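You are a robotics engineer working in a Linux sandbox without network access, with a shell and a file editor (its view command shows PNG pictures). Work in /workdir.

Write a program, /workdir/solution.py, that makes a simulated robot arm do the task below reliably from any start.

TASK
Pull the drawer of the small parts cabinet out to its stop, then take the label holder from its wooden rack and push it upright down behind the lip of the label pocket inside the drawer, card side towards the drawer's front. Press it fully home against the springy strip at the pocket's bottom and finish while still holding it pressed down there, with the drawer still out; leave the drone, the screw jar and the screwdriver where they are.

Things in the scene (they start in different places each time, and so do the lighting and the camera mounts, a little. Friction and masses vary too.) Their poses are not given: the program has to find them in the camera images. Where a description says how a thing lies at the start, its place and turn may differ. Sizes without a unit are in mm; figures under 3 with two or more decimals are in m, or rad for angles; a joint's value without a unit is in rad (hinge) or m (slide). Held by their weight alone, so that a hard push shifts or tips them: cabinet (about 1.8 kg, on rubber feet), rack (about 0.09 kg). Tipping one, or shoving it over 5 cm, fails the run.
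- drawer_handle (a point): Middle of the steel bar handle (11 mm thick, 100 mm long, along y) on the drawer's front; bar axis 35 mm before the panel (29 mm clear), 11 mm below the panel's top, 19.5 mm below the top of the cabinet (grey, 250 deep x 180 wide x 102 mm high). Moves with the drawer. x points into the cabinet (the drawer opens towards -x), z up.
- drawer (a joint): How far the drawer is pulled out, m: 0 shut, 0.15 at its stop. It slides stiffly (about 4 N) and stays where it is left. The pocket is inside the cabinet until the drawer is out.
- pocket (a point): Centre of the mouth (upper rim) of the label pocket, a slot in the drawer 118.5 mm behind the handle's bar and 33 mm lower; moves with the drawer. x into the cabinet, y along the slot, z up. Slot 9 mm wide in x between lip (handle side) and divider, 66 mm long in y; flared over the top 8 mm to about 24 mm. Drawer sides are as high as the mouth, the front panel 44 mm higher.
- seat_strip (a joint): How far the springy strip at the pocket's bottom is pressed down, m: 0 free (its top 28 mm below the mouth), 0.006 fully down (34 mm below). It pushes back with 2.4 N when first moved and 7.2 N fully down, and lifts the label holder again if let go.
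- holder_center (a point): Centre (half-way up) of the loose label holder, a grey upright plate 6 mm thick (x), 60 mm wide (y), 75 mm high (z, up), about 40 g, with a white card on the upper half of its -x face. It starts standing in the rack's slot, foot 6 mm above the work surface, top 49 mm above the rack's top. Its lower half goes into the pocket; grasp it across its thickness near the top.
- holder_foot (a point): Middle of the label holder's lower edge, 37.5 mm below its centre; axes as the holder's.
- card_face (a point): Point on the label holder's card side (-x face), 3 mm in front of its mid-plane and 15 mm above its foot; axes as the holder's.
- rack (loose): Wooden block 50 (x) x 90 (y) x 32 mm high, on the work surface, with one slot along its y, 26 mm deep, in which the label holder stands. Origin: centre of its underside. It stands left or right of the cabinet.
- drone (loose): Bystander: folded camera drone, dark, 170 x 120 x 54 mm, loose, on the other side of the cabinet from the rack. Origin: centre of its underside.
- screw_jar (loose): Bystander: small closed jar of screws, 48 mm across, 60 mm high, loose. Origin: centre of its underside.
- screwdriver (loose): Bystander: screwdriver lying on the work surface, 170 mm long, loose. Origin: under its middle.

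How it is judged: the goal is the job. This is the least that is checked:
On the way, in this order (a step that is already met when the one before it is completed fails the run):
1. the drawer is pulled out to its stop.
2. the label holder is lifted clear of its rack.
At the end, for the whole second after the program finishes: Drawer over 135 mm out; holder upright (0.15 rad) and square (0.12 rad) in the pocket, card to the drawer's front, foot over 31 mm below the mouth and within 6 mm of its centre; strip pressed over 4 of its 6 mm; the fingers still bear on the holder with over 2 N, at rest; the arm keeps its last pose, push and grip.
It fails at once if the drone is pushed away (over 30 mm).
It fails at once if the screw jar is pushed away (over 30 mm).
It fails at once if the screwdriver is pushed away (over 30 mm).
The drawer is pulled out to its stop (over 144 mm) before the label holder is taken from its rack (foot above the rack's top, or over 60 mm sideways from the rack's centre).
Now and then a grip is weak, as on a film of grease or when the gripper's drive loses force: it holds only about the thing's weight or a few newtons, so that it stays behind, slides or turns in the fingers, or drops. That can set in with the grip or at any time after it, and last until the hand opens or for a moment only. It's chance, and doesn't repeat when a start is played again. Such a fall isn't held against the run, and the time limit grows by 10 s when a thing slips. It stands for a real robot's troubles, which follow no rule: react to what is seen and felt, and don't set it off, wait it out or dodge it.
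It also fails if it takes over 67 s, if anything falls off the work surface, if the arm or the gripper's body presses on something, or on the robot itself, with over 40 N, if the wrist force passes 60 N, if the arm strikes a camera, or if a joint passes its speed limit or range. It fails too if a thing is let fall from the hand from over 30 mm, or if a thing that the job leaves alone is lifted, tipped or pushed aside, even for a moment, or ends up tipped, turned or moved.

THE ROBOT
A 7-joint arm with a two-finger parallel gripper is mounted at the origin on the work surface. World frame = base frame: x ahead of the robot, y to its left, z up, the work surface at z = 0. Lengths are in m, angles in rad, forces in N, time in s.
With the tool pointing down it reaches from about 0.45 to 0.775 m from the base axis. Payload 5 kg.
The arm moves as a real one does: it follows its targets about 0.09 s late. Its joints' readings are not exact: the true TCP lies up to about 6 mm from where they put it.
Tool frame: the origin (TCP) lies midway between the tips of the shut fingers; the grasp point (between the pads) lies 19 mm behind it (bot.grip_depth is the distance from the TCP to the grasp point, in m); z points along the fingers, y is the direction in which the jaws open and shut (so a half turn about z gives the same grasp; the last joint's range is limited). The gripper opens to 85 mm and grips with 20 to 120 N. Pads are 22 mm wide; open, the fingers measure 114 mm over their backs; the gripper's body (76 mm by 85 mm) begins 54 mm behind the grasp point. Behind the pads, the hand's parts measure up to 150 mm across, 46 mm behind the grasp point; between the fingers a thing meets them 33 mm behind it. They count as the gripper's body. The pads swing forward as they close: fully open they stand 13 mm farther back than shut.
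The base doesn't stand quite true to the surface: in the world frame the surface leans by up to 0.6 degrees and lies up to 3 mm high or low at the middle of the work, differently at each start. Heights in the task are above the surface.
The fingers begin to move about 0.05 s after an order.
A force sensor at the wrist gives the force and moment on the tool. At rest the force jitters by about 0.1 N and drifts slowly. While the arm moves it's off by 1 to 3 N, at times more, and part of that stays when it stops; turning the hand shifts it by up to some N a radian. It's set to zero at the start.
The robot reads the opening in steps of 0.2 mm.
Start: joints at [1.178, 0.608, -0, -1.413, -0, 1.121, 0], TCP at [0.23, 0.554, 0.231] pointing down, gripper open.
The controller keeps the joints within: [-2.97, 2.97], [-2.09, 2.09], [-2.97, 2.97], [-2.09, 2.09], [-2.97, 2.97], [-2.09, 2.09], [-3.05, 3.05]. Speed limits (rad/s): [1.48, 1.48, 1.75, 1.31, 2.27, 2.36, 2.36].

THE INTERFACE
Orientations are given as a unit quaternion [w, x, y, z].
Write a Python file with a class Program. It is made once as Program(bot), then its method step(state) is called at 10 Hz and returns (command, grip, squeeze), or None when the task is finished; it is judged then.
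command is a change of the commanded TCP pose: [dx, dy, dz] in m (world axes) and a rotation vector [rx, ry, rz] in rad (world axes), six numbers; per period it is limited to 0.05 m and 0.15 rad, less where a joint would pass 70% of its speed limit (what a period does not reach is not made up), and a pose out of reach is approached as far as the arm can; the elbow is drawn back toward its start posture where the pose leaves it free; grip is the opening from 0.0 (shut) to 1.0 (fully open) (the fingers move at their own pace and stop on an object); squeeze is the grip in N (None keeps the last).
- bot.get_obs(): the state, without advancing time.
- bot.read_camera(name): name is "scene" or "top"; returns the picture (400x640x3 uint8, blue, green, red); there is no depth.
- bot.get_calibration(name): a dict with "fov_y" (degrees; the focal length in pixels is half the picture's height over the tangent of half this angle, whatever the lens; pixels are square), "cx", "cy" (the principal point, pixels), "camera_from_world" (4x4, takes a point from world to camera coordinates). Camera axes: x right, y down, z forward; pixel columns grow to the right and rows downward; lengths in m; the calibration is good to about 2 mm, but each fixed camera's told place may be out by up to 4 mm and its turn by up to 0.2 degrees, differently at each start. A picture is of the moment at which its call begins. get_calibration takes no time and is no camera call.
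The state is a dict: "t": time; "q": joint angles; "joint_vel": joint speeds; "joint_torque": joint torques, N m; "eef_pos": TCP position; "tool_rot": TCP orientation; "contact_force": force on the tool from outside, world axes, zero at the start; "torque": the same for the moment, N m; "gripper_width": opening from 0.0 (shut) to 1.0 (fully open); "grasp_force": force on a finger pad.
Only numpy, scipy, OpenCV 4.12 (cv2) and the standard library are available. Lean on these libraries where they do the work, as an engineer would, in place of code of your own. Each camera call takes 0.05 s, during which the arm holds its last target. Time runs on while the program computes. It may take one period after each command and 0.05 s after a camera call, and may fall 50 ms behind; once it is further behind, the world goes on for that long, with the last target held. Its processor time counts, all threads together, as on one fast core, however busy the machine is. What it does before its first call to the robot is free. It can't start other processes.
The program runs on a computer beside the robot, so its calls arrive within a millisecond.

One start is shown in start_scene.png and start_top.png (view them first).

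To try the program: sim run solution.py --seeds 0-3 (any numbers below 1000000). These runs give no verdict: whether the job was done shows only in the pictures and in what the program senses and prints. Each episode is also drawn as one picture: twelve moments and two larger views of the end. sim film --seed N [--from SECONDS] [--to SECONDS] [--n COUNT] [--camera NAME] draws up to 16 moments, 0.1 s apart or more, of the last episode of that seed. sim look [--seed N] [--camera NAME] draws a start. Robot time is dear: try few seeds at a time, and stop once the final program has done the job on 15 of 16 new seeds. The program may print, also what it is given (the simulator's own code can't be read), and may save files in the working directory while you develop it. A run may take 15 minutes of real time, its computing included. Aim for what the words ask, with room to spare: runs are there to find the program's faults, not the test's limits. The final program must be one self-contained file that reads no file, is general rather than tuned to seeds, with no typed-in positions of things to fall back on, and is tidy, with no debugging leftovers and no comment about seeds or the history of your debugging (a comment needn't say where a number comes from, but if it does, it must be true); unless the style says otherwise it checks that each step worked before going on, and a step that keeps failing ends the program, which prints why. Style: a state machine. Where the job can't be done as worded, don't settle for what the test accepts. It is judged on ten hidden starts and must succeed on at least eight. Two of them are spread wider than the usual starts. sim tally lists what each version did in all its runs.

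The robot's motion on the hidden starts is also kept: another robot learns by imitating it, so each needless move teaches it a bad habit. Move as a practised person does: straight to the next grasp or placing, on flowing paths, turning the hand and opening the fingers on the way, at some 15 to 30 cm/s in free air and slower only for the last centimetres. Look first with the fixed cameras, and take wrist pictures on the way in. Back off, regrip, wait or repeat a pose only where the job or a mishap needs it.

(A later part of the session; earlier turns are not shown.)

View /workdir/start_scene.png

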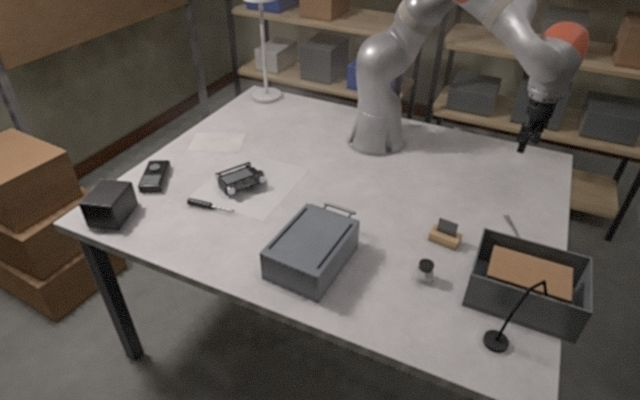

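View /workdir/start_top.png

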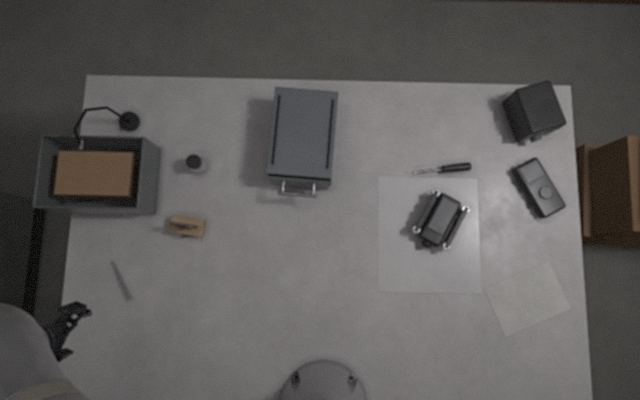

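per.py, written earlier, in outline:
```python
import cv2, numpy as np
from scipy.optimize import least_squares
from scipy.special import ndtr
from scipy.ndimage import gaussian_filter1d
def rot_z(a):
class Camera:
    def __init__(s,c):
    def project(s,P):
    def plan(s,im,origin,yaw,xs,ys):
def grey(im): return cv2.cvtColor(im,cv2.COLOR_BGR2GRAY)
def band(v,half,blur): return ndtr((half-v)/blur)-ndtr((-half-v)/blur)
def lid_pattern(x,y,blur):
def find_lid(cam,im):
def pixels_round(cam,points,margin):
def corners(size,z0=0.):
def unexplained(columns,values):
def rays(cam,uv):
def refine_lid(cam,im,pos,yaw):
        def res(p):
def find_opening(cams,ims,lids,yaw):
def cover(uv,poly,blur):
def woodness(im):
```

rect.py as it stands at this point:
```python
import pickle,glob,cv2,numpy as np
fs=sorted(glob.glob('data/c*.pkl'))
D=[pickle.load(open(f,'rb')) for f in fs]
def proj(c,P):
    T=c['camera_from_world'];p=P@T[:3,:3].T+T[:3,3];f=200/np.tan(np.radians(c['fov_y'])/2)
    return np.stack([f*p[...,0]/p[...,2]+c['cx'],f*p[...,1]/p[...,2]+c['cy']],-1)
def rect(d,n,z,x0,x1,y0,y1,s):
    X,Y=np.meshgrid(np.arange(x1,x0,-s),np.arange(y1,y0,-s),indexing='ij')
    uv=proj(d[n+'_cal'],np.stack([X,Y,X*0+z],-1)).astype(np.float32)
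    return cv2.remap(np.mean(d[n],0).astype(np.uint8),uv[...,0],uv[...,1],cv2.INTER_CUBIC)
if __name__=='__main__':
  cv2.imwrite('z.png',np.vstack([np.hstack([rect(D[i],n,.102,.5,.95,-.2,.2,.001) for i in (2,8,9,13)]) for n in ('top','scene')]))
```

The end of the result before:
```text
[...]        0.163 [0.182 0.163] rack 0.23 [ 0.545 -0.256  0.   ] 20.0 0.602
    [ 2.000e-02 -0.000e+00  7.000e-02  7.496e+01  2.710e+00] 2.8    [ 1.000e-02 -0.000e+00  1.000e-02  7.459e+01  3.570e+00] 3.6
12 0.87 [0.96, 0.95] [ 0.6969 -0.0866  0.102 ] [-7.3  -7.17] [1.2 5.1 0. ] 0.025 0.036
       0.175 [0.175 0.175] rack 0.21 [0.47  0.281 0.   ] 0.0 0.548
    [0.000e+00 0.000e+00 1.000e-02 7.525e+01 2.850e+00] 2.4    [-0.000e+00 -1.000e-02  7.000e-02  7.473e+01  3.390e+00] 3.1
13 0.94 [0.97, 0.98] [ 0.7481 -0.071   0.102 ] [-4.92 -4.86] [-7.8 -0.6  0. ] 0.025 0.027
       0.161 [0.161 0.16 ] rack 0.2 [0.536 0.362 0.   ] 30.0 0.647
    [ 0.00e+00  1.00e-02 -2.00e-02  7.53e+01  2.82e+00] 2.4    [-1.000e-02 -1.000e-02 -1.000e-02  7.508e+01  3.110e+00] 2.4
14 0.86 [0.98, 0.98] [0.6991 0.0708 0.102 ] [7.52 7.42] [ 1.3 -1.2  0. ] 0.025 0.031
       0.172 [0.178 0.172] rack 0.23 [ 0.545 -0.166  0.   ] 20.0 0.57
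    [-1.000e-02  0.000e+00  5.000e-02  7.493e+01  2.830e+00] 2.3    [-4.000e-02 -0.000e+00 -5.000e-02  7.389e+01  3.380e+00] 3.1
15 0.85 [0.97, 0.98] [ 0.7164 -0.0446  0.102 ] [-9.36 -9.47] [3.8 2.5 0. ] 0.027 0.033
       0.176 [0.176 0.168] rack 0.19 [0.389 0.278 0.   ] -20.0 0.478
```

```bash
cd /workdir; cat >> per.py <<'EOF'
def fuse(cams,seen):
    """Best point for the per-camera sightings; shifts each camera so that they agree there."""
    A=np.diag([0,0,1/.0025**2]); b=A@[0,0,CABINET[2]]
    for n,cam in cams.items():
        d=seen[n]-cam.centre; d/=np.linalg.norm(d)
        W=(np.eye(3)-np.outer(d,d))/.003**2
        A=A+W; b=b+W@seen[n]
    p=np.linalg.solve(A,b)
    for n,cam in cams.items():
        d=seen[n]-cam.centre; d/=np.linalg.norm(d)
        e=p-seen[n]; cam.centre=cam.centre+e-d*(d@e)
    return p
def refine_rack(cams,ims,pos,yaw,cabinet,dbg=None):
    rack,plate=corners(RACK),corners(HOLDER*[1,1,0]+[0,0,.049],RACK[2])
    data=[]
    for n,cam in cams.items():
        uv=pixels_round(cam,np.vstack([rack,plate])@rot_z(yaw).T+pos,6)
        uv=uv[cover(uv,cam.project(cabinet),2.)<.1]
        px=ims[n][uv[:,1],uv[:,0]]
        data.append((n,cam,uv,woodness(px)/.03,np.log(px.mean(1)+5)/.08))
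    def res(p,out=None):
        R=rot_z(p[3]); r=[]
        for n,cam,uv,wood,lum in data:
            h=cover(uv,cam.project((plate+[p[4],p[5],0])@R.T+p[:3]),1.)
            k=cover(uv,cam.project(rack@R.T+p[:3]),1.2)*(1-h)
            cols=[np.ones(len(uv)),h,k]
            r.append(unexplained(cols,wood))
            if n=='scene': r.append(unexplained(cols,lum))
        return np.concatenate(r+[[(p[2]-pos[2])/.001,p[4]/.0002,p[5]/.0003]])
    r=least_squares(res,[*pos,yaw,0,0],x_scale=[.001]*3+[.02,.001,.001],loss='soft_l1',max_nfev=15,ftol=1e-4)
    return r.x,np.mean(r.fun**2)
EOF
cat > t2.py <<'EOF'
from per import *
from rect import D
import time
tiles=[]
for k,d in enumerate(D):
  for f in range(2):
    cams={n:Camera(d[n+'_cal']) for n in ('top','scene')}; ims={n:d[n][f].astype(np.float32) for n in cams}
    v,p,y=find_lid(cams['top'],ims['top'])
    r={n:refine_lid(cams[n],ims[n],p,y) for n in cams}
    lid=fuse(cams,{n:r[n][1] for n in r}); yaw=r['top'][2]
    t=time.process_time()
    v,p,y=find_rack(cams['top'],ims['top']);t1=time.process_time()
    p[2]=lid[2]-.102
    x,c=refine_rack(cams,ims,p,y,corners(CABINET,-.102)@rot_z(yaw).T+lid)
    print('\n#',k,(lid*1e3).round(1),(x[:3]*1e3).round(1),np.degrees(x[3]).round(1),(x[4:]*1e3).round(1),c.round(2),round(t1-t,2),round(time.process_time()-t1,2))
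  col=[]
  for n in cams:
    R=rot_z(x[3]);c0=cams[n].project(x[:3]+[0,0,.035]).astype(int)-22
    im=np.clip(cv2.resize(ims[n][c0[1]:c0[1]+44,c0[0]:c0[0]+44],None,fx=5,fy=5,interpolation=cv2.INTER_CUBIC)*1.3,0,255).astype(np.uint8)
    for B in (corners(RACK),corners(HOLDER*[1,1,0]+[0,0,.049],RACK[2])+[x[4],x[5],0]):
        q=(cams[n].project(B@R.T+x[:3])-c0+.5)*5-.5
        cv2.polylines(im,[cv2.convexHull((q*16).astype(np.int32))],True,(0,255,0),1,cv2.LINE_AA,4)
    col.append(im)
  tiles.append(np.vstack(col))
cv2.imwrite('z.png',np.vstack([np.hstack(tiles[:8]),np.hstack(tiles[8:16])]))
EOF
OMP_NUM_THREADS=1 python3 t2.py | grep '#'
```

View /workdir/z.png

```text
# 0 [733.  -44.3 105.6] [486.7 219.5   5. ] 6.2 [0.3 0.7] 0.71 0.03 0.04
# 0 [733.  -44.3 105.7] [486.6 219.5   4.9] 6.2 [0.3 0.9] 0.72 0.03 0.05
# 1 [707.2 118.7 101. ] [ 3.472e+02 -2.539e+02 -2.000e-01] 12.2 [-0.1 -0.3] 1.35 0.03 0.04
# 1 [707.3 118.7 100.9] [ 3.474e+02 -2.539e+02  2.000e-01] 12.3 [-0.1 -0.3] 1.34 0.03 0.04
# 2 [674.3   8.4 101.7] [376.9 335.4  -4.1] 42.8 [0.6 0.1] 0.73 0.03 0.05
# 2 [674.4   8.4 101.7] [377.  335.4  -4.1] 42.9 [0.5 0.2] 0.72 0.03 0.05
# 3 [723.3 -76.4 102.3] [ 482.7 -241.2   -5.4] -8.2 [ 0.8 -0.6] 1.09 0.03 0.03
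# 3 [723.1 -76.4 102.3] [ 482.8 -241.1   -5.2] -8.1 [ 0.7 -0.6] 1.12 0.03 0.03
# 4 [708.3 -21.4 102.6] [351.  291.3   3.9] -21.0 [-0.5  0.1] 1.44 0.03 0.04
# 4 [708.3 -21.4 102.6] [351.  291.2   4. ] -20.9 [-0.5  0.1] 1.44 0.03 0.04
# 5 [782.2  42.9 104.6] [486.9 262.3   2.3] 36.2 [1.7 0.9] 1.05 0.03 0.05
# 5 [782.3  43.  104.6] [486.9 262.3   2.2] 36.1 [1.7 0.7] 1.06 0.03 0.05
# 6 [660.3   3.7 101.1] [404.6 207.   -4.3] -37.2 [-1.8 -2.3] 1.77 0.03 0.04
# 6 [660.2   3.7 101. ] [404.7 207.1  -4.2] -37.0 [-1.9 -2.2] 1.78 0.03 0.05
# 7 [ 714.4 -118.7  102.4] [ 504.6 -303.6   -3.2] -15.3 [ 0.  -0.1] 1.33 0.03 0.03
# 7 [ 714.5 -118.7  102.4] [ 504.6 -303.6   -3. ] -15.2 [-0.  -0.1] 1.38 0.03 0.03
# 8 [757.4  -4.  101.7] [ 405.7 -351.5   -6.9] 23.1 [-0.1 -0.5] 1.58 0.03 0.04
# 8 [757.4  -4.  101.7] [ 405.8 -351.4   -6.9] 23.1 [-0.1 -0.5] 1.57 0.03 0.04
# 9 [680.1 -55.9 104.2] [ 427.1 -411.4   -1.9] 18.5 [-0.7 -0.7] 0.67 0.03 0.04
# 9 [680.1 -55.9 104.3] [ 427.1 -411.4   -2.1] 18.5 [-0.8 -0.8] 0.66 0.03 0.04
# 10 [726.7 -85.9 101.6] [457.2 173.2  -6.3] 37.7 [0.3 1.2] 2.39 0.03 0.05
# 10 [726.8 -85.9 101.7] [457.1 173.2  -6.4] 37.6 [0.3 1.2] 2.42 0.03 0.05
# 11 [663.8 101.4 102. ] [ 546.  -259.4   -1.6] 15.6 [-0.1 -1.6] 0.69 0.03 0.05
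# 11 [663.9 101.5 102.1] [ 545.9 -259.4   -1.7] 15.6 [-0.1 -1.6] 0.68 0.03 0.05
# 12 [696.7 -84.6 101.4] [469.4 285.1  -2.7] -1.5 [ 0.  -0.2] 1.47 0.03 0.03
# 12 [696.8 -84.6 101.4] [469.4 285.1  -2.6] -1.5 [-0.  -0.2] 1.47 0.03 0.03
# 13 [745.6 -70.2 103.5] [533.5 362.1   2. ] 31.1 [1.3 0.1] 1.35 0.03 0.04
# 13 [745.5 -70.2 103.5] [533.5 362.1   2.1] 31.2 [1.3 0.1] 1.36 0.03 0.04
# 14 [699.6  70.1 101.9] [ 544.8 -168.1   -3.1] 22.8 [ 0.1 -0. ] 0.54 0.03 0.04
# 14 [699.5  70.1 101.9] [ 544.7 -168.2   -3.1] 22.8 [ 0.1 -0. ] 0.54 0.03 0.04
# 15 [717.4 -44.  101.1] [390.6 282.6  -2.4] -18.4 [-1.  -1.4] 0.98 0.03 0.04
# 15 [717.4 -44.  101. ] [390.7 282.6  -2.2] -18.5 [-1.2 -1.6] 0.97 0.03 0.04
```

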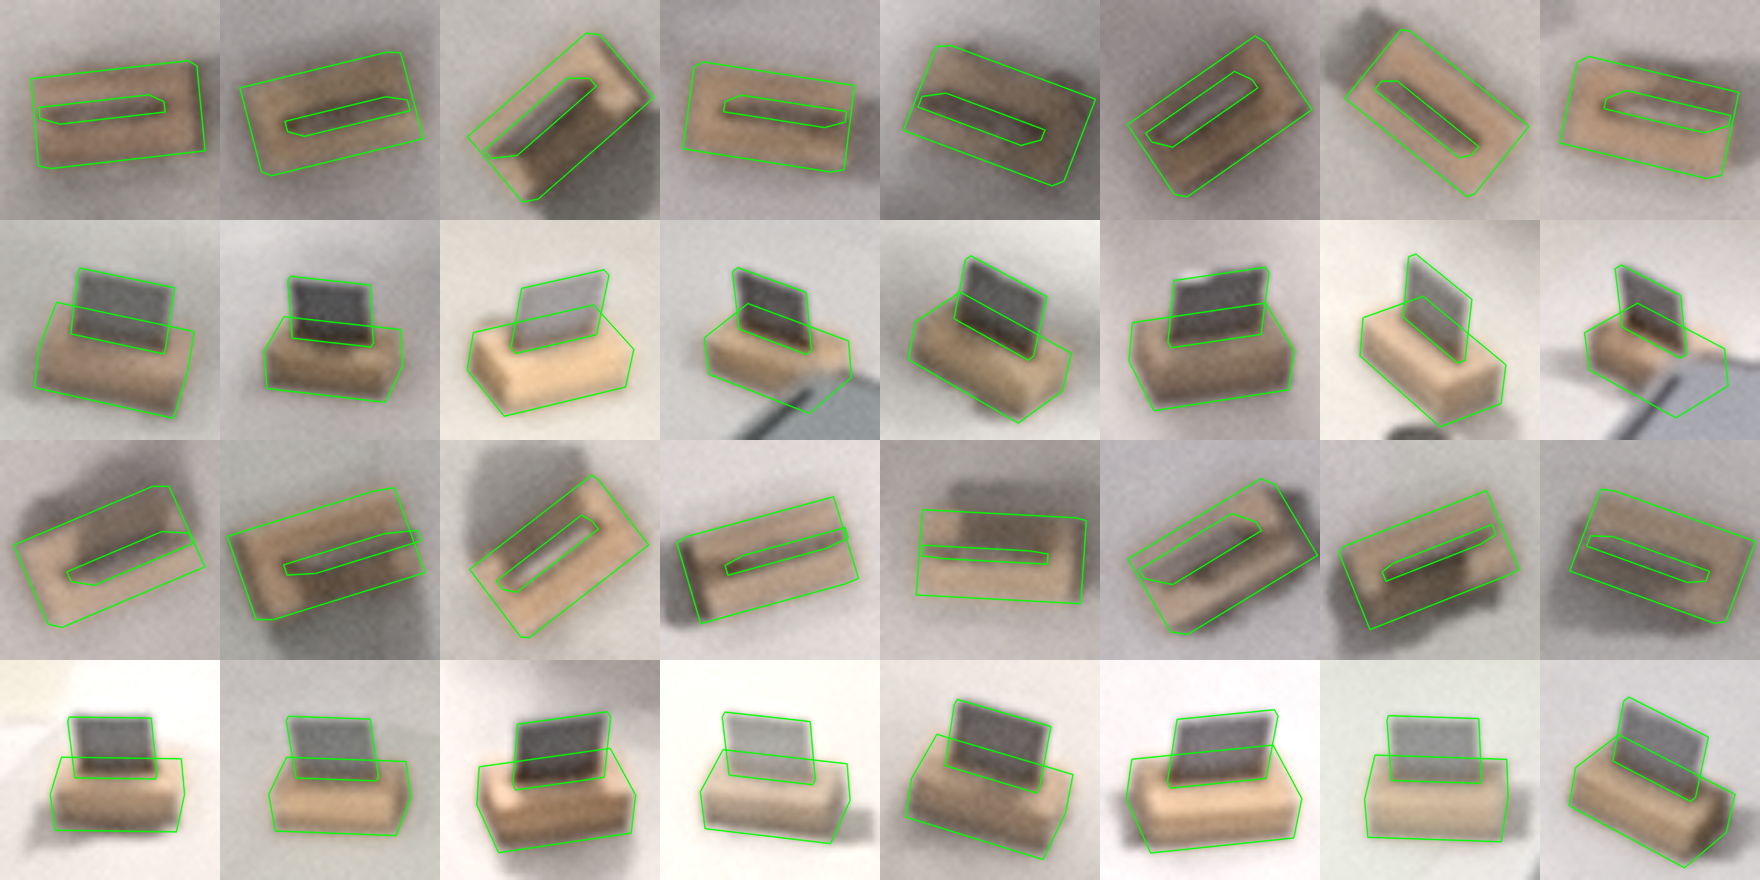

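```bash
cd /workdir; mkdir -p logs; sed -i "s/^    print('   '.*$//" per.py; cat > mot.py <<'EOF'
from scipy.spatial.transform import Rotation as Rot
import pickle,os,time
DT=.1; UP=np.array([0,0,1.])
def hand(yaw,tilt=0.):
    return Rot.from_euler('ZY',[yaw,tilt])*Rot.from_matrix([[0,1,0],[1,0,0],[0,0,-1]])
def lean_for(p):
    for t in np.arange(0,.5,.005):
        if np.hypot(np.hypot(*p[:2])+.299*np.sin(t),p[2]+.299*np.cos(t)-.36)>.42: break
    return t
def curve(points,radius):
    P=[np.asarray(p,float) for p in points]; out=[P[0]]
    u=np.linspace(0,1,30)[:,None]
    for i in range(1,len(P)-1):
        a,b,c=P[i-1:i+2]; la,lc=np.linalg.norm(a-b),np.linalg.norm(c-b)
        r=radius[i-1]
        s=b+(a-b)*min(r[0]/la,1); e=b+(c-b)*min(r[1]/lc,1)
        out+=list((1-u)**2*s+2*u*(1-u)*b+u*u*e)
    out=np.array(out+[P[-1]]); s=np.r_[0,np.cumsum(np.linalg.norm(np.diff(out,axis=0),axis=1))]
    g=np.linspace(0,s[-1],max(int(s[-1]/.001),2)+1)
    return g,np.column_stack([np.interp(g,s,out[:,k]) for k in range(3)])
def timed(s,cap,acc=.6):
    v=np.broadcast_to(cap,s.shape).copy(); v[0]=v[-1]=0; ds=s[1]
    for i in range(1,len(v)): v[i]=min(v[i],np.sqrt(v[i-1]**2+2*acc*ds))
    for i in range(len(v)-2,-1,-1): v[i]=min(v[i],np.sqrt(v[i+1]**2+2*acc*ds))
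    t=np.r_[0,np.cumsum(2*ds/(v[1:]+v[:-1]))]
    n=int(np.ceil(t[-1]/DT)); return np.interp(np.arange(1,n+1)/n*t[-1],t,s)
class Program:
    def __init__(s,bot):
        s.bot=bot; s.g=s.main(); s.log=[]; s.pics=[]; s.grip=1.; s.sq=None; s.tag=''; s.info={}
    def step(s,st):
        s.st=st
        if not s.log:
            s.p=st['eef_pos'].copy(); s.R=Rot.from_quat(st['tool_rot'],scalar_first=True)
        p,R=s.p.copy(),s.R
        try: next(s.g)
        except StopIteration:
            pickle.dump((s.log,s.pics,s.info),open('/workdir/logs/%d_%d.pkl'%(s.info['lid'][0]*1e3,time.time()),'wb')); return None
        s.log.append(dict(st,cmd=p,cR=R.as_quat(),tag=s.tag,grip=s.grip))
        return np.r_[s.p-p,(s.R*R.inv()).as_rotvec()],s.grip,s.sq
    def snap(s,tag):
        s.pics.append((tag,s.bot.get_obs(),{n:s.bot.read_camera(n) for n in ('scene','top')}))
    def wait(s,n):
        for _ in range(n): yield
    def move(s,pts,R,radius=(),v=.25,slow=0,vs=.06,turn=(0,1),stop=None):
        g,P=curve([s.p]+pts,radius); cap=np.where(g>g[-1]-slow,vs,v)
        R0=s.R; w=(R*R0.inv()).as_rotvec()
        for x in timed(g,cap):
            s.p=np.array([np.interp(x,g,P[:,k]) for k in range(3)])
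            u=np.clip((x/g[-1]-turn[0])/(turn[1]-turn[0]),0,1); s.R=Rot.from_rotvec(w*u)*R0
            yield
            if stop and stop(): return True
    def main(s):
        cams={n:Camera(s.bot.get_calibration(n)) for n in ('top','scene')}; s.snap('start'); ims={n:s.pics[0][2][n].astype(np.float32) for n in cams}
        v,p,y=find_lid(cams['top'],ims['top'])
        r={n:refine_lid(cams[n],ims[n],p,y) for n in cams}
        yaw=.6*r['top'][2]+.4*r['scene'][2]
        lid=fuse(cams,{n:r[n][1] for n in r})
        o=find_opening(cams,ims,{n:lid for n in r},yaw)[0]
        v,p,y=find_rack(cams['top'],ims['top']); p[2]=lid[2]-.102
        x,c=refine_rack(cams,ims,p,y,corners(CABINET,-.102)@rot_z(yaw).T+lid)
        s.info=dict(lid=lid,yaw=yaw,o=o,rack=x,cams={n:c.__dict__ for n,c in cams.items()})
        ax=rot_z(yaw)[:,0]; bar=lid-ax*o-UP*.0195
        s.grip=.026/.085; s.sq=30; s.tag='reach'
        yield from s.move([bar+UP*.11,bar+UP*.035],hand(yaw),[(.15,.07)],turn=(0,.8))
        yield from s.wait(4); s.snap('above'); f0=s.st['contact_force']
        s.tag='down'
        hit=yield from s.move([bar-UP*.013],s.R,v=.04,stop=lambda:s.st['contact_force'][2]-f0[2]>6)
        if hit: print('hit'); s.snap('hit'); return
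        yield from s.wait(3); s.snap('at'); s.tag='close'; s.grip=0
        yield from s.move([s.p-ax*.005],s.R,v=.02); yield from s.wait(4)
        end=lid-ax*.31-UP*.0325; t=lean_for(end-ax*.01); s.tag='pull'; print(t)
        bar_end=end+UP*.013; R=hand(yaw,t); tip=bar_end+R.apply([0,0,.013])
        yield from s.move([tip+ax*.012],R,v=.12)
        s.tag='creep'; yield from s.wait(2); f0=s.st['contact_force']
        yield from s.move([tip-ax*.012],R,v=.012,stop=lambda:(s.st['contact_force']-f0)@ax>4)
        yield from s.wait(3); s.snap('out')
        bar_end=s.st['eef_pos']-R.apply([0,0,.013]); s.info['bar_end']=bar_end; print('stop err',(bar_end-end)@ax)
        s.tag='open'; s.grip=.026/.085; yield from s.wait(4)
        top=x[:3]+UP*.081; top[2]=lid[2]-.021; s.tag='torack'
        a=s.p-R.apply([0,0,.09])
        yield from s.move([a,top+UP*.07,top+UP*.02],hand(x[3]),[(.05,.06),(.06,.04)],turn=(.15,.85),v=.2)
        yield from s.wait(3); s.snap('overrack')
        yield from s.move([top-UP*.028],s.R,v=.05); s.tag='pinch'; yield from s.wait(2); s.grip=0; s.sq=40; yield from s.wait(7); s.snap('pinch')
        pocket=bar_end+ax*.1185; pocket[2]=lid[2]-.0525; s.tag='carry'; s.info['pocket']=pocket
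        yield from s.move([s.p+UP*.12,pocket+UP*.125],hand(yaw),[(.06,.06)],turn=(.25,.95),v=.2)
        yield from s.wait(3); s.snap('high')
        yield from s.move([pocket+UP*.09],s.R,v=.1); yield from s.wait(3); s.snap('mid')
        yield from s.move([pocket+UP*.06],s.R,v=.1); yield from s.wait(3); s.snap('low')
        s.tag='insert'; f0=s.st['contact_force']
        yield from s.move([pocket],s.R,v=.012,stop=lambda:s.st['contact_force'][2]-f0[2]>9)
        yield from s.wait(10); s.snap('end'); print('depth',s.st['eef_pos'][2]-.047-pocket[2],s.st['contact_force']-f0)
EOF
cat per.py mot.py > dev.py; sim run dev.py --seeds 2; ls logs pics
```

```text
seed 2: stopped at 18.27 s: the force at the wrist passed 60 N (18.27 s, 0.07 s of it while the program computed)
  peaks (forces smoothed over 0.04 s; joint_speed as a share of its limit): {'wrist_N': 63.8, 'joint_speed': 0.36}
  printed:
    0.045
    stop err -0.011792321725243863
seed 2 drawn, picture: /workdir/pics/film_17_2.png
1 run
logs:

pics:
film_17_2.png
```

View /workdir/pics/film_17_2.png

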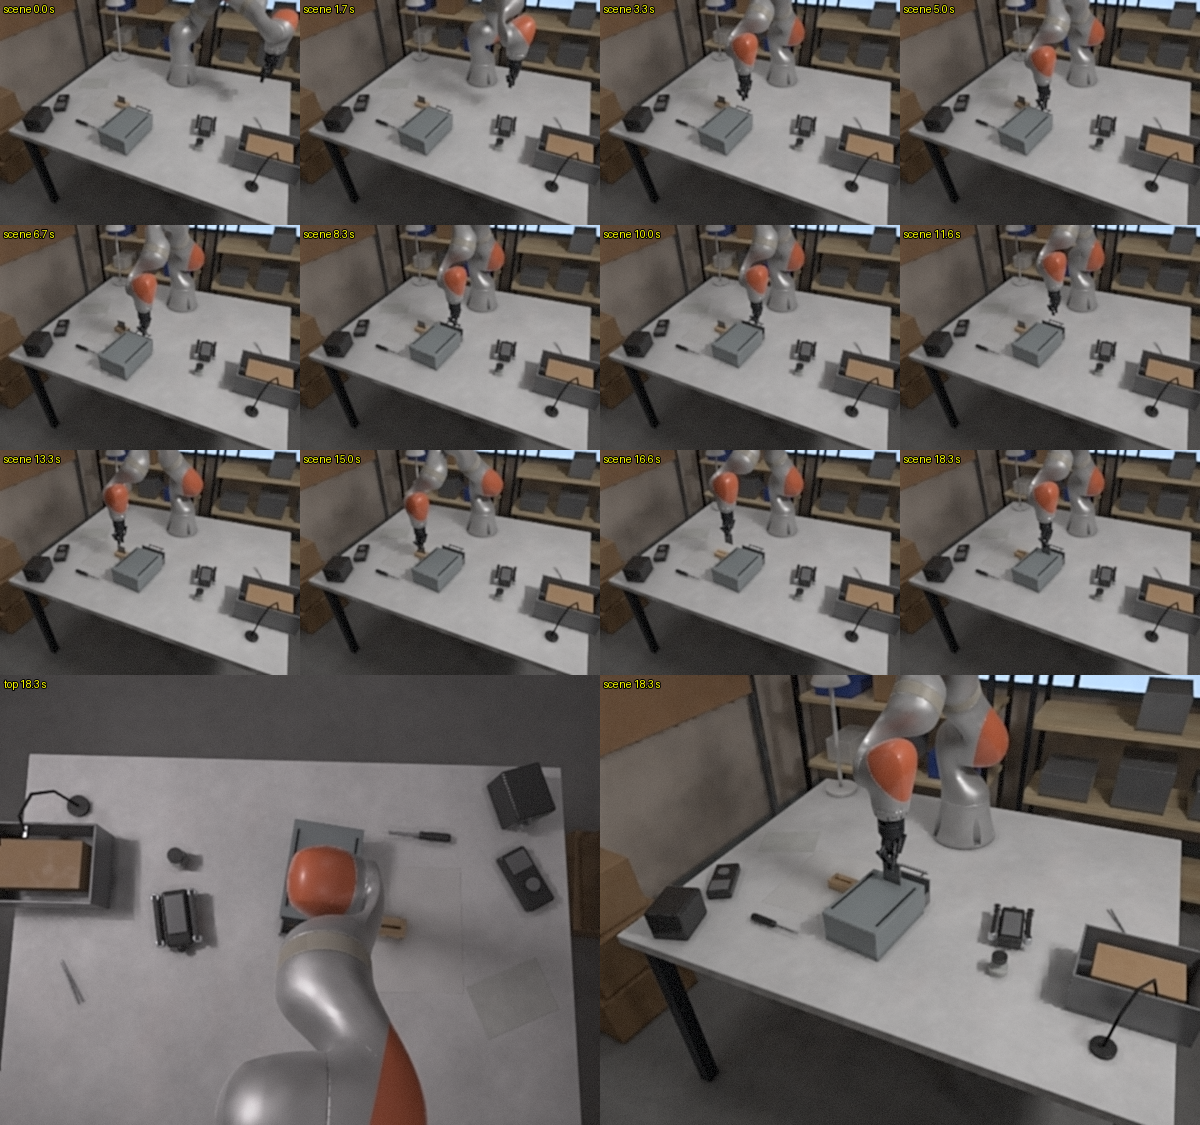

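```bash
cd /workdir; python3 - <<'EOF'
s=open('mot.py').read()
s=s.replace("            pickle.dump((s.log,s.pics,s.info),open('/workdir/logs/%d_%d.pkl'%(s.info['lid'][0]*1e3,time.time()),'wb')); return None","            s.f.flush(); return None")
s=s.replace("s.info={}","s.info={}; s.f=open('/workdir/logs/%d_%d.pkl'%(time.time(),os.getpid()),'wb')")
s=s.replace("        return np.r_[s.p-p","        pickle.dump(('log',s.log[-1]),s.f); pickle.dump(('info',s.info),s.f); s.f.flush()\n        return np.r_[s.p-p")
s=s.replace("for n in ('scene','top')}))\n","for n in ('scene','top')})); pickle.dump(('pic',s.pics[-1]),s.f)\n")
s=s.replace("print('stop err',(bar_end-end)@ax)","print('stop err',(bar_end-end)@ax); return")
open('mot.py','w').write(s)
EOF
cat > ld.py <<'EOF'
import pickle,glob,numpy as np,sys
from scipy.spatial.transform import Rotation as Rot
np.set_printoptions(suppress=True,linewidth=220,precision=2)
def load(i=-1):
    f=open(sorted(glob.glob('/workdir/logs/*.pkl'))[i] if isinstance(i,int) else i,'rb'); L=[];P=[];I={}
    while 1:
        try:k,v=pickle.load(f)
        except Exception:break
        if k=='log':L.append(v)
        elif k=='pic':P.append(v)
        else:I=v
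    return L,P,I
if __name__=='__main__':
    a=sys.argv[1]
    L,P,I=load(int(a) if a.lstrip('-').isdigit() else a); t0,t1=map(float,sys.argv[2:4])
    print({k:v for k,v in I.items() if k!='cams'})
    f=lambda v,n=1:' '.join(f'{x:6.{n}f}' for x in v)
    for l in L:
        if t0<=l['t']<=t1: print(f"{l['t']:5.2f} {l['tag'][:7]:7}",f(l['eef_pos']*1e3),'|',f((l['cmd']-l['eef_pos'])*1e3),'|',f(l['contact_force']),'|',f(l['torque'],2),'| w%.1f g%.0f'%(l['gripper_width']*85,l['grasp_force']),'r%.3f'%(Rot.from_quat(l['cR'])*Rot.from_quat(l['tool_rot'],scalar_first=True).inv()).magnitude())
EOF
cat per.py mot.py > dev.py; sim run dev.py --seeds 2; python3 ld.py -1 0 12; sim film --seed 2 --from 4.5 --to 9.5 --n 12
```

```text
seed 2: ran (11.87 s, 0.07 s of it while the program computed)
  peaks (forces smoothed over 0.04 s; joint_speed as a share of its limit): {'wrist_N': 9.53, 'joint_speed': 0.36}
  printed:
    0.045
    stop err -0.011792321725243863
seed 2 drawn, picture: /workdir/pics/film_18_2.png
1 run
{'lid': array([ 0.72, -0.08,  0.1 ]), 'yaw': np.float64(-0.1481745819583844), 'o': np.float64(0.17600000000000005), 'rack': array([ 0.48, -0.24, -0.01, -0.14,  0.  , -0.  ])}
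 0.00 reach    229.7  554.3  231.3 |    0.0    0.0    0.0 |    0.0    0.0    0.0 |   0.00   0.01  -0.00 | w85.1 g0 r0.000
 0.28 reach    230.1  553.5  231.3 |    0.9   -1.7   -0.1 |   -0.5    0.1    0.1 |   0.03   0.00  -0.00 | w79.6 g0 r0.001
 0.38 reach    232.1  549.6  231.0 |    2.9   -5.4   -0.3 |   -0.5    0.8   -0.7 |   0.02   0.01   0.00 | w65.9 g0 r0.002
 0.47 reach    236.7  540.9  230.4 |    4.9   -9.3   -0.6 |    0.0    1.3   -0.3 |   0.03   0.01   0.00 | w51.4 g0 r0.004
 0.57 reach    244.1  527.1  229.6 |    6.9  -13.2   -0.8 |   -0.3    1.3    0.5 |   0.02   0.00  -0.00 | w35.9 g0 r0.006
 0.68 reach    253.9  508.8  228.4 |    8.4  -16.2   -1.0 |   -0.2    1.2   -0.6 |   0.02   0.02   0.02 | w26.1 g0 r0.007
 0.78 reach    265.1  487.6  227.1 |    8.5  -16.6   -1.1 |    0.1   -0.6    0.5 |   0.01   0.01  -0.00 | w25.9 g0 r0.008
 0.88 reach    276.5  466.1  225.7 |    8.5  -16.6   -1.1 |    1.3   -0.4    0.4 |  -0.01   0.01   0.00 | w25.9 g0 r0.008
 0.97 reach    287.9  444.6  224.4 |    8.5  -16.6   -1.1 |    0.0    0.4    1.5 |   0.02  -0.01   0.02 | w25.9 g0 r0.008
 1.07 reach    299.3  423.0  223.0 |    8.5  -16.6   -1.1 |   -0.0   -0.8    0.4 |   0.01  -0.01  -0.01 | w25.9 g0 r0.008
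 1.18 reach    310.7  401.5  221.6 |    8.5  -16.6   -1.1 |   -0.7   -0.4   -0.2 |   0.00   0.01  -0.00 | w25.9 g0 r0.008
 1.27 reach    322.1  379.9  220.2 |    8.5  -16.6   -1.1 |   -0.5   -1.0    0.7 |   0.01  -0.01  -0.01 | w25.9 g0 r0.008
 1.38 reach    333.4  358.4  218.9 |    8.5  -16.6   -1.1 |    0.3   -0.9   -0.9 |   0.01  -0.00   0.01 | w25.9 g0 r0.008
 1.48 reach    344.8  336.8  217.5 |    8.5  -16.6   -1.1 |    0.4   -0.0   -1.5 |   0.01   0.00   0.01 | w25.9 g0 r0.008
 1.57 reach    356.2  315.3  216.1 |    8.5  -16.6   -1.1 |   -0.2    0.8    0.2 |  -0.01  -0.00  -0.00 | w25.9 g0 r0.008
 1.68 reach    367.6  293.8  214.7 |    8.5  -16.6   -1.1 |    0.2    0.1   -0.2 |   0.01   0.01   0.00 | w25.9 g0 r0.008
 1.77 reach    378.9  272.2  213.4 |    8.5  -16.7   -1.1 |   -0.0   -0.3    0.1 |   0.01  -0.00   0.01 | w25.9 g0 r0.008
 1.88 reach    390.3  250.7  212.0 |    8.5  -16.7   -1.1 |    0.1   -0.7    0.7 |  -0.01  -0.02  -0.01 | w25.9 g0 r0.008
 1.98 reach    401.7  229.2  210.6 |    8.5  -16.7   -1.1 |   -0.6    0.4   -1.0 |  -0.00   0.01  -0.00 | w25.9 g0 r0.008
 2.08 reach    413.1  207.6  209.2 |    8.5  -16.7   -1.1 |    0.4    0.0   -0.8 |  -0.02  -0.02  -0.00 | w25.9 g0 r0.008
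 2.17 reach    424.4  186.1  207.9 |    8.5  -16.7   -1.1 |    0.3    0.8   -0.0 |  -0.00   0.00   0.01 | w25.9 g0 r0.008
 2.27 reach    435.8  164.6  206.5 |    8.5  -16.7   -1.1 |    0.6   -0.2   -0.1 |   0.01  -0.00   0.01 | w25.9 g0 r0.008
 2.38 reach    447.2  143.0  205.1 |    8.6  -16.7   -1.1 |   -0.6    0.1   -0.1 |   0.02  -0.00   0.01 | w25.9 g0 r0.008
 2.48 reach    458.6  121.5  203.8 |    8.5  -16.7   -1.1 |   -0.6   -0.4   -0.4 |  -0.01  -0.01  -0.01 | w25.9 g0 r0.008
 2.58 reach    469.9  100.0  202.4 |    8.6  -16.7   -1.1 |    0.1    0.2    1.1 |  -0.01  -0.00  -0.00 | w25.9 g0 r0.008
 2.67 reach    481.3   78.4  200.9 |    8.5  -16.7   -1.4 |   -0.6    0.2   -0.5 |  -0.00  -0.01  -0.01 | w25.9 g0 r0.008
 2.77 reach    492.7   57.0  198.7 |    8.5  -16.7   -2.2 |    0.2    1.0   -0.7 |   0.01   0.00  -0.01 | w25.9 g0 r0.007
 2.88 reach    504.0   35.6  195.3 |    8.4  -16.5   -3.4 |   -0.4    0.3   -0.2 |   0.00  -0.01  -0.00 | w25.9 g0 r0.001
 2.98 reach    515.1   14.5  190.2 |    8.1  -16.1   -5.1 |    0.4   -0.5    0.6 |   0.01  -0.01  -0.00 | w25.9 g0 r0.000
 3.08 reach    525.9   -5.8  182.5 |    7.7  -15.4   -7.6 |    0.2   -0.3    0.3 |  -0.01  -0.00   0.02 | w25.9 g0 r0.000
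 3.17 reach    535.9  -24.7  171.2 |    6.6  -13.2  -11.2 |    0.6   -1.1    0.9 |  -0.03  -0.01  -0.00 | w25.9 g0 r0.000
 3.27 reach    543.5  -39.4  156.0 |    3.9   -7.7  -12.9 |    0.5   -1.2   -0.6 |  -0.05  -0.04  -0.01 | w25.9 g0 r0.001
 3.38 reach    547.4  -47.4  140.1 |    1.5   -2.7  -10.9 |    0.2   -1.4    0.4 |  -0.05  -0.02   0.00 | w25.9 g0 r0.001
 3.48 reach    548.7  -50.0  127.6 |    0.4   -0.4   -7.0 |   -0.3   -0.5   -0.6 |  -0.03  -0.03   0.01 | w25.9 g0 r0.000
 3.58 reach    548.9  -50.4  120.4 |    0.2   -0.0   -2.7 |    0.3    0.1   -0.4 |  -0.01   0.00  -0.00 | w25.9 g0 r0.001
 3.67 reach    549.0  -50.4  118.0 |    0.1   -0.0   -0.2 |   -0.2   -0.5   -0.2 |   0.02  -0.01   0.02 | w25.9 g0 r0.000
 3.77 reach    549.0  -50.4  117.8 |    0.0    0.0    0.0 |   -0.2   -0.1    0.2 |  -0.00  -0.01   0.01 | w25.9 g0 r0.000
 3.88 reach    549.1  -50.4  117.8 |    0.0    0.0    0.0 |   -0.0   -0.1    0.2 |  -0.01  -0.02  -0.01 | w25.9 g0 r0.000
 3.98 down     549.1  -50.4  117.8 |   -0.0    0.0    0.0 |   -0.0   -0.2    0.4 |  -0.00   0.01   0.00 | w25.9 g0 r0.000
 4.17 down     549.1  -50.4  117.0 |   -0.1    0.0   -1.7 |   -0.5   -0.2    0.6 |   0.00  -0.01  -0.02 | w25.9 g0 r0.000
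 4.28 down     549.1  -50.4  114.3 |   -0.1    0.0   -2.9 |    0.4   -0.1    0.5 |  -0.00  -0.00   0.01 | w25.9 g0 r0.000
 4.38 down     549.1  -50.4  110.5 |   -0.0    0.0   -3.0 |   -0.0   -0.1    0.3 |   0.00  -0.00   0.02 | w25.9 g0 r0.000
 4.47 down     549.1  -50.4  106.6 |   -0.0    0.0   -3.0 |   -0.1    0.3    0.4 |   0.01  -0.00   0.01 | w25.9 g0 r0.000
 4.58 down     549.1  -50.4  102.6 |   -0.0    0.0   -3.0 |    0.2    0.5    0.6 |  -0.00  -0.03  -0.01 | w25.9 g0 r0.000
 4.67 down     549.1  -50.4   98.7 |   -0.0    0.0   -3.0 |    0.1   -0.3    0.5 |   0.00  -0.01  -0.00 | w25.9 g0 r0.000
 4.78 down     549.1  -50.4   94.8 |   -0.0    0.0   -3.0 |    1.0   -0.2   -0.3 |   0.01   0.01  -0.01 | w25.9 g0 r0.000
 4.88 down     549.1  -50.4   90.9 |   -0.0    0.0   -3.0 |    0.6   -0.5    0.2 |   0.02   0.01  -0.01 | w25.9 g0 r0.000
 4.97 down     549.1  -50.4   87.0 |   -0.0    0.0   -3.0 |   -0.3   -0.3   -0.4 |  -0.02   0.01   0.01 | w25.9 g0 r0.000
 5.08 down     549.1  -50.4   83.1 |   -0.0    0.0   -3.0 |    0.1    0.0   -0.1 |  -0.00  -0.02  -0.01 | w25.9 g0 r0.000
 5.17 down     549.1  -50.4   79.2 |   -0.0    0.0   -3.0 |   -0.0   -0.1    0.0 |   0.01   0.01   0.01 | w25.9 g0 r0.000
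 5.28 down     549.1  -50.4   75.3 |   -0.0    0.0   -3.0 |    0.1   -0.2    0.2 |  -0.00  -0.01  -0.00 | w25.9 g0 r0.000
 5.38 down     549.0  -50.4   71.8 |    0.0    0.0   -2.0 |   -0.3    0.5   -0.2 |  -0.02   0.01  -0.01 | w25.9 g0 r0.000
 5.47 down     549.0  -50.4   70.0 |    0.1   -0.0   -0.2 |    0.1   -0.2   -0.3 |  -0.01  -0.01  -0.00 | w25.9 g0 r0.000
 5.58 down     549.1  -50.4   69.8 |    0.0   -0.0    0.0 |   -0.2   -0.1    0.1 |  -0.01  -0.02  -0.03 | w25.9 g0 r0.000
 5.67 close    549.1  -50.4   69.8 |    0.0    0.0    0.0 |   -0.3   -0.1    0.2 |  -0.01   0.01   0.01 | w25.9 g0 r0.000
 5.88 close    548.8  -50.3   69.8 |   -0.6    0.1   -0.0 |    0.0   -0.1    0.2 |   0.00  -0.01  -0.02 | w20.2 g0 r0.000
 5.97 close    547.8  -50.2   69.8 |   -1.2    0.2   -0.0 |    4.3   -0.8   -0.7 |  -0.18  -0.88  -0.07 | w9.6 g31 r0.000
 6.08 close    546.6  -50.0   69.9 |   -1.5    0.2   -0.1 |    4.0   -0.7   -1.5 |  -0.12  -0.80  -0.07 | w9.6 g31 r0.001
 6.17 close    545.2  -49.8   69.9 |   -1.1    0.2   -0.1 |    4.1   -0.6   -1.8 |  -0.13  -0.78  -0.07 | w9.6 g31 r0.001
 6.28 close    544.5  -49.7   69.8 |   -0.4    0.1   -0.1 |    4.2   -1.0   -2.3 |  -0.15  -0.76  -0.07 | w9.6 g31 r0.001
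 6.38 close    544.5  -49.7   69.8 |   -0.3    0.1   -0.1 |    4.4   -0.9   -2.2 |  -0.13  -0.77  -0.07 | w9.6 g31 r0.001
 6.47 close    544.5  -49.7   69.8 |   -0.3    0.1   -0.1 |    4.4   -1.1   -2.2 |  -0.14  -0.76  -0.07 | w9.6 g31 r0.001
 6.58 pull     544.5  -49.7   69.8 |   -0.3    0.1   -0.1 |    4.5   -1.3   -2.3 |  -0.15  -0.79  -0.05 | w9.6 g31 r0.001
 6.67 pull     543.5  -49.6   69.8 |   -2.3    0.4   -0.0 |    4.8   -1.0   -2.8 |  -0.15  -0.82  -0.06 | w9.6 g31 r0.002
 6.78 pull     539.1  -48.9   69.8 |   -6.5    1.0   -0.0 |    5.8   -0.6   -4.2 |  -0.15  -0.98  -0.06 | w9.6 g31 r0.003
 6.88 pull     530.0  -47.5   69.8 |   -9.0    1.3    0.0 |    5.9   -0.4   -4.3 |   0.00  -1.02  -0.05 | w9.6 g31 r0.004
 6.97 pull     518.6  -45.8   69.7 |   -9.3    1.4    0.0 |    4.3   -1.5   -7.1 |  -0.18  -0.96  -0.05 | w9.6 g30 r0.004
 7.08 pull     506.9  -44.1   69.7 |   -9.2    1.4    0.1 |    4.6   -0.7   -8.9 |  -0.14  -0.93  -0.03 | w9.6 g30 r0.004
 7.17 pull     495.1  -42.3   69.7 |   -9.1    1.4    0.1 |    3.7   -0.3   -8.8 |  -0.10  -0.76  -0.01 | w9.6 g30 r0.004
 7.28 pull     483.4  -40.6   69.7 |   -9.1    1.4    0.1 |    3.7   -1.6   -7.6 |  -0.11  -0.81  -0.01 | w9.6 g30 r0.004
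 7.38 pull     471.8  -38.8   69.7 |   -9.1    1.4    0.1 |    3.2   -0.3   -8.3 |  -0.12  -0.86   0.00 | w9.6 g30 r0.004
 7.47 pull     460.1  -37.1   69.7 |   -9.2    1.4    0.1 |    3.4   -1.1   -8.3 |  -0.11  -0.87  -0.02 | w9.6 g30 r0.004
 7.58 pull     448.5  -35.4   69.7 |   -9.2    1.4    0.1 |    4.3   -0.7   -8.2 |  -0.12  -0.90   0.01 | w9.6 g30 r0.004
 7.67 pull     437.7  -33.8   69.7 |   -7.0    1.0    0.1 |    3.2   -0.9   -8.6 |  -0.11  -0.82  -0.01 | w9.6 g30 r0.003
 7.78 creep    430.6  -32.7   69.7 |   -2.8    0.4    0.1 |    1.7    0.3   -8.9 |  -0.10  -0.73   0.03 | w9.6 g30 r0.001
 7.88 creep    428.3  -32.4   69.7 |   -0.5    0.1    0.1 |    2.8   -0.8   -8.5 |  -0.12  -0.90   0.01 | w9.6 g30 r0.001
 7.97 creep    428.1  -32.3   69.7 |   -0.2    0.0    0.1 |    3.5   -0.9   -8.5 |  -0.15  -0.95   0.01 | w9.6 g30 r0.001
 8.07 creep    427.9  -32.3   69.7 |   -0.6    0.1    0.1 |    3.5   -0.7   -8.1 |  -0.14  -0.97  -0.01 | w9.6 g30 r0.001
 8.18 creep    427.3  -32.2   69.7 |   -0.8    0.1    0.1 |    3.5   -0.9   -8.6 |  -0.13  -0.95  -0.02 | w9.6 g30 r0.001
 8.28 creep    426.4  -32.1   69.7 |   -1.1    0.1    0.1 |    3.5   -0.9   -8.6 |  -0.12  -0.98  -0.00 | w9.6 g30 r0.001
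 8.38 creep    425.3  -31.9   69.7 |   -1.1    0.2    0.1 |    3.3   -0.5   -8.7 |  -0.13  -0.97   0.03 | w9.6 g30 r0.001
 8.47 creep    424.1  -31.7   69.7 |   -1.1    0.2    0.1 |    4.1   -0.9   -8.5 |  -0.11  -0.96   0.01 | w9.6 g30 r0.001
 8.57 creep    422.9  -31.5   69.7 |   -1.1    0.1    0.1 |    3.7   -0.7   -9.2 |  -0.12  -0.95   0.01 | w9.6 g30 r0.001
 8.68 creep    421.8  -31.4   69.7 |   -1.1    0.2    0.1 |    3.7   -0.4   -8.5 |  -0.12  -0.94  -0.01 | w9.6 g30 r0.001
 8.78 creep    420.6  -31.2   69.7 |   -1.1    0.2    0.1 |    3.7   -1.0   -8.7 |  -0.13  -0.94  -0.00 | w9.6 g30 r0.001
 8.88 creep    419.4  -31.0   69.7 |   -1.1    0.2    0.1 |    4.0   -0.7   -8.7 |  -0.13  -0.95   0.02 | w9.6 g30 r0.001
 8.97 creep    418.3  -30.9   69.7 |   -1.1    0.2    0.1 |    4.0   -0.7   -8.6 |  -0.12  -0.96   0.01 | w9.6 g30 r0.001
 9.07 creep    417.1  -30.7   69.7 |   -1.1    0.2    0.1 |    3.3   -0.5   -8.5 |  -0.14  -0.95  -0.01 | w9.6 g30 r0.001
 9.18 creep    415.9  -30.5   69.7 |   -1.1    0.2    0.1 |    3.6   -0.7   -8.8 |  -0.13  -0.96   0.01 | w9.6 g30 r0.001
 9.28 creep    414.8  -30.3   69.7 |   -1.1    0.2    0.1 |    4.0   -0.9   -9.0 |  -0.13  -0.95   0.02 | w9.6 g30 r0.001
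 9.38 creep    413.6  -30.2   69.7 |   -1.1    0.2    0.1 |    3.5   -0.6   -8.5 |  -0.14  -0.95   0.01 | w9.6 g30 r0.001
 9.47 creep    412.4  -30.0   69.7 |   -1.1    0.2    0.1 |    3.7   -0.7   -8.5 |  -0.12  -0.95  -0.01 | w9.6 g30 r0.001
 9.57 creep    411.2  -29.8   69.7 |   -1.1    0.2    0.1 |    3.3   -1.0   -8.6 |  -0.12  -0.95  -0.00 | w9.6 g30 r0.001
 9.68 creep    410.1  -29.6   69.7 |   -1.1    0.2    0.1 |    3.4   -0.2   -8.2 |  -0.14  -0.95   0.01 | w9.6 g30 r0.001
 9.78 creep    408.9  -29.5   69.7 |   -1.1    0.2    0.1 |    3.6   -0.7   -8.6 |  -0.13  -0.93   0.02 | w9.6 g30 r0.001
 9.88 creep    407.7  -29.3   69.7 |   -1.1    0.2    0.1 |    3.4   -0.7   -9.1 |  -0.13  -0.94   0.00 | w9.6 g30 r0.001
 9.97 creep    406.6  -29.1   69.7 |   -1.1    0.2    0.1 |    3.9   -1.2   -8.7 |  -0.12  -0.94  -0.01 | w9.6 g30 r0.001
10.07 creep    405.5  -29.0   69.7 |   -0.8    0.1    0.1 |    3.4   -0.8   -8.8 |  -0.12  -0.95   0.01 | w9.6 g30 r0.001
10.18 creep    404.8  -28.8   69.7 |   -0.7    0.1    0.1 |    3.6   -0.4   -8.7 |  -0.13  -0.93  -0.00 | w9.6 g30 r0.001
10.28 creep    404.4  -28.8   69.7 |   -0.3    0.0    0.1 |    3.6   -0.6   -9.1 |  -0.10  -0.95   0.00 | w9.6 g30 r0.001
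10.38 creep    404.3  -28.8   69.7 |   -0.2    0.1    0.1 |    3.2   -0.8   -8.6 |  -0.19  -0.91   0.01 | w9.6 g30 r0.001
picture: /workdir/pics/part_0_2.png
```

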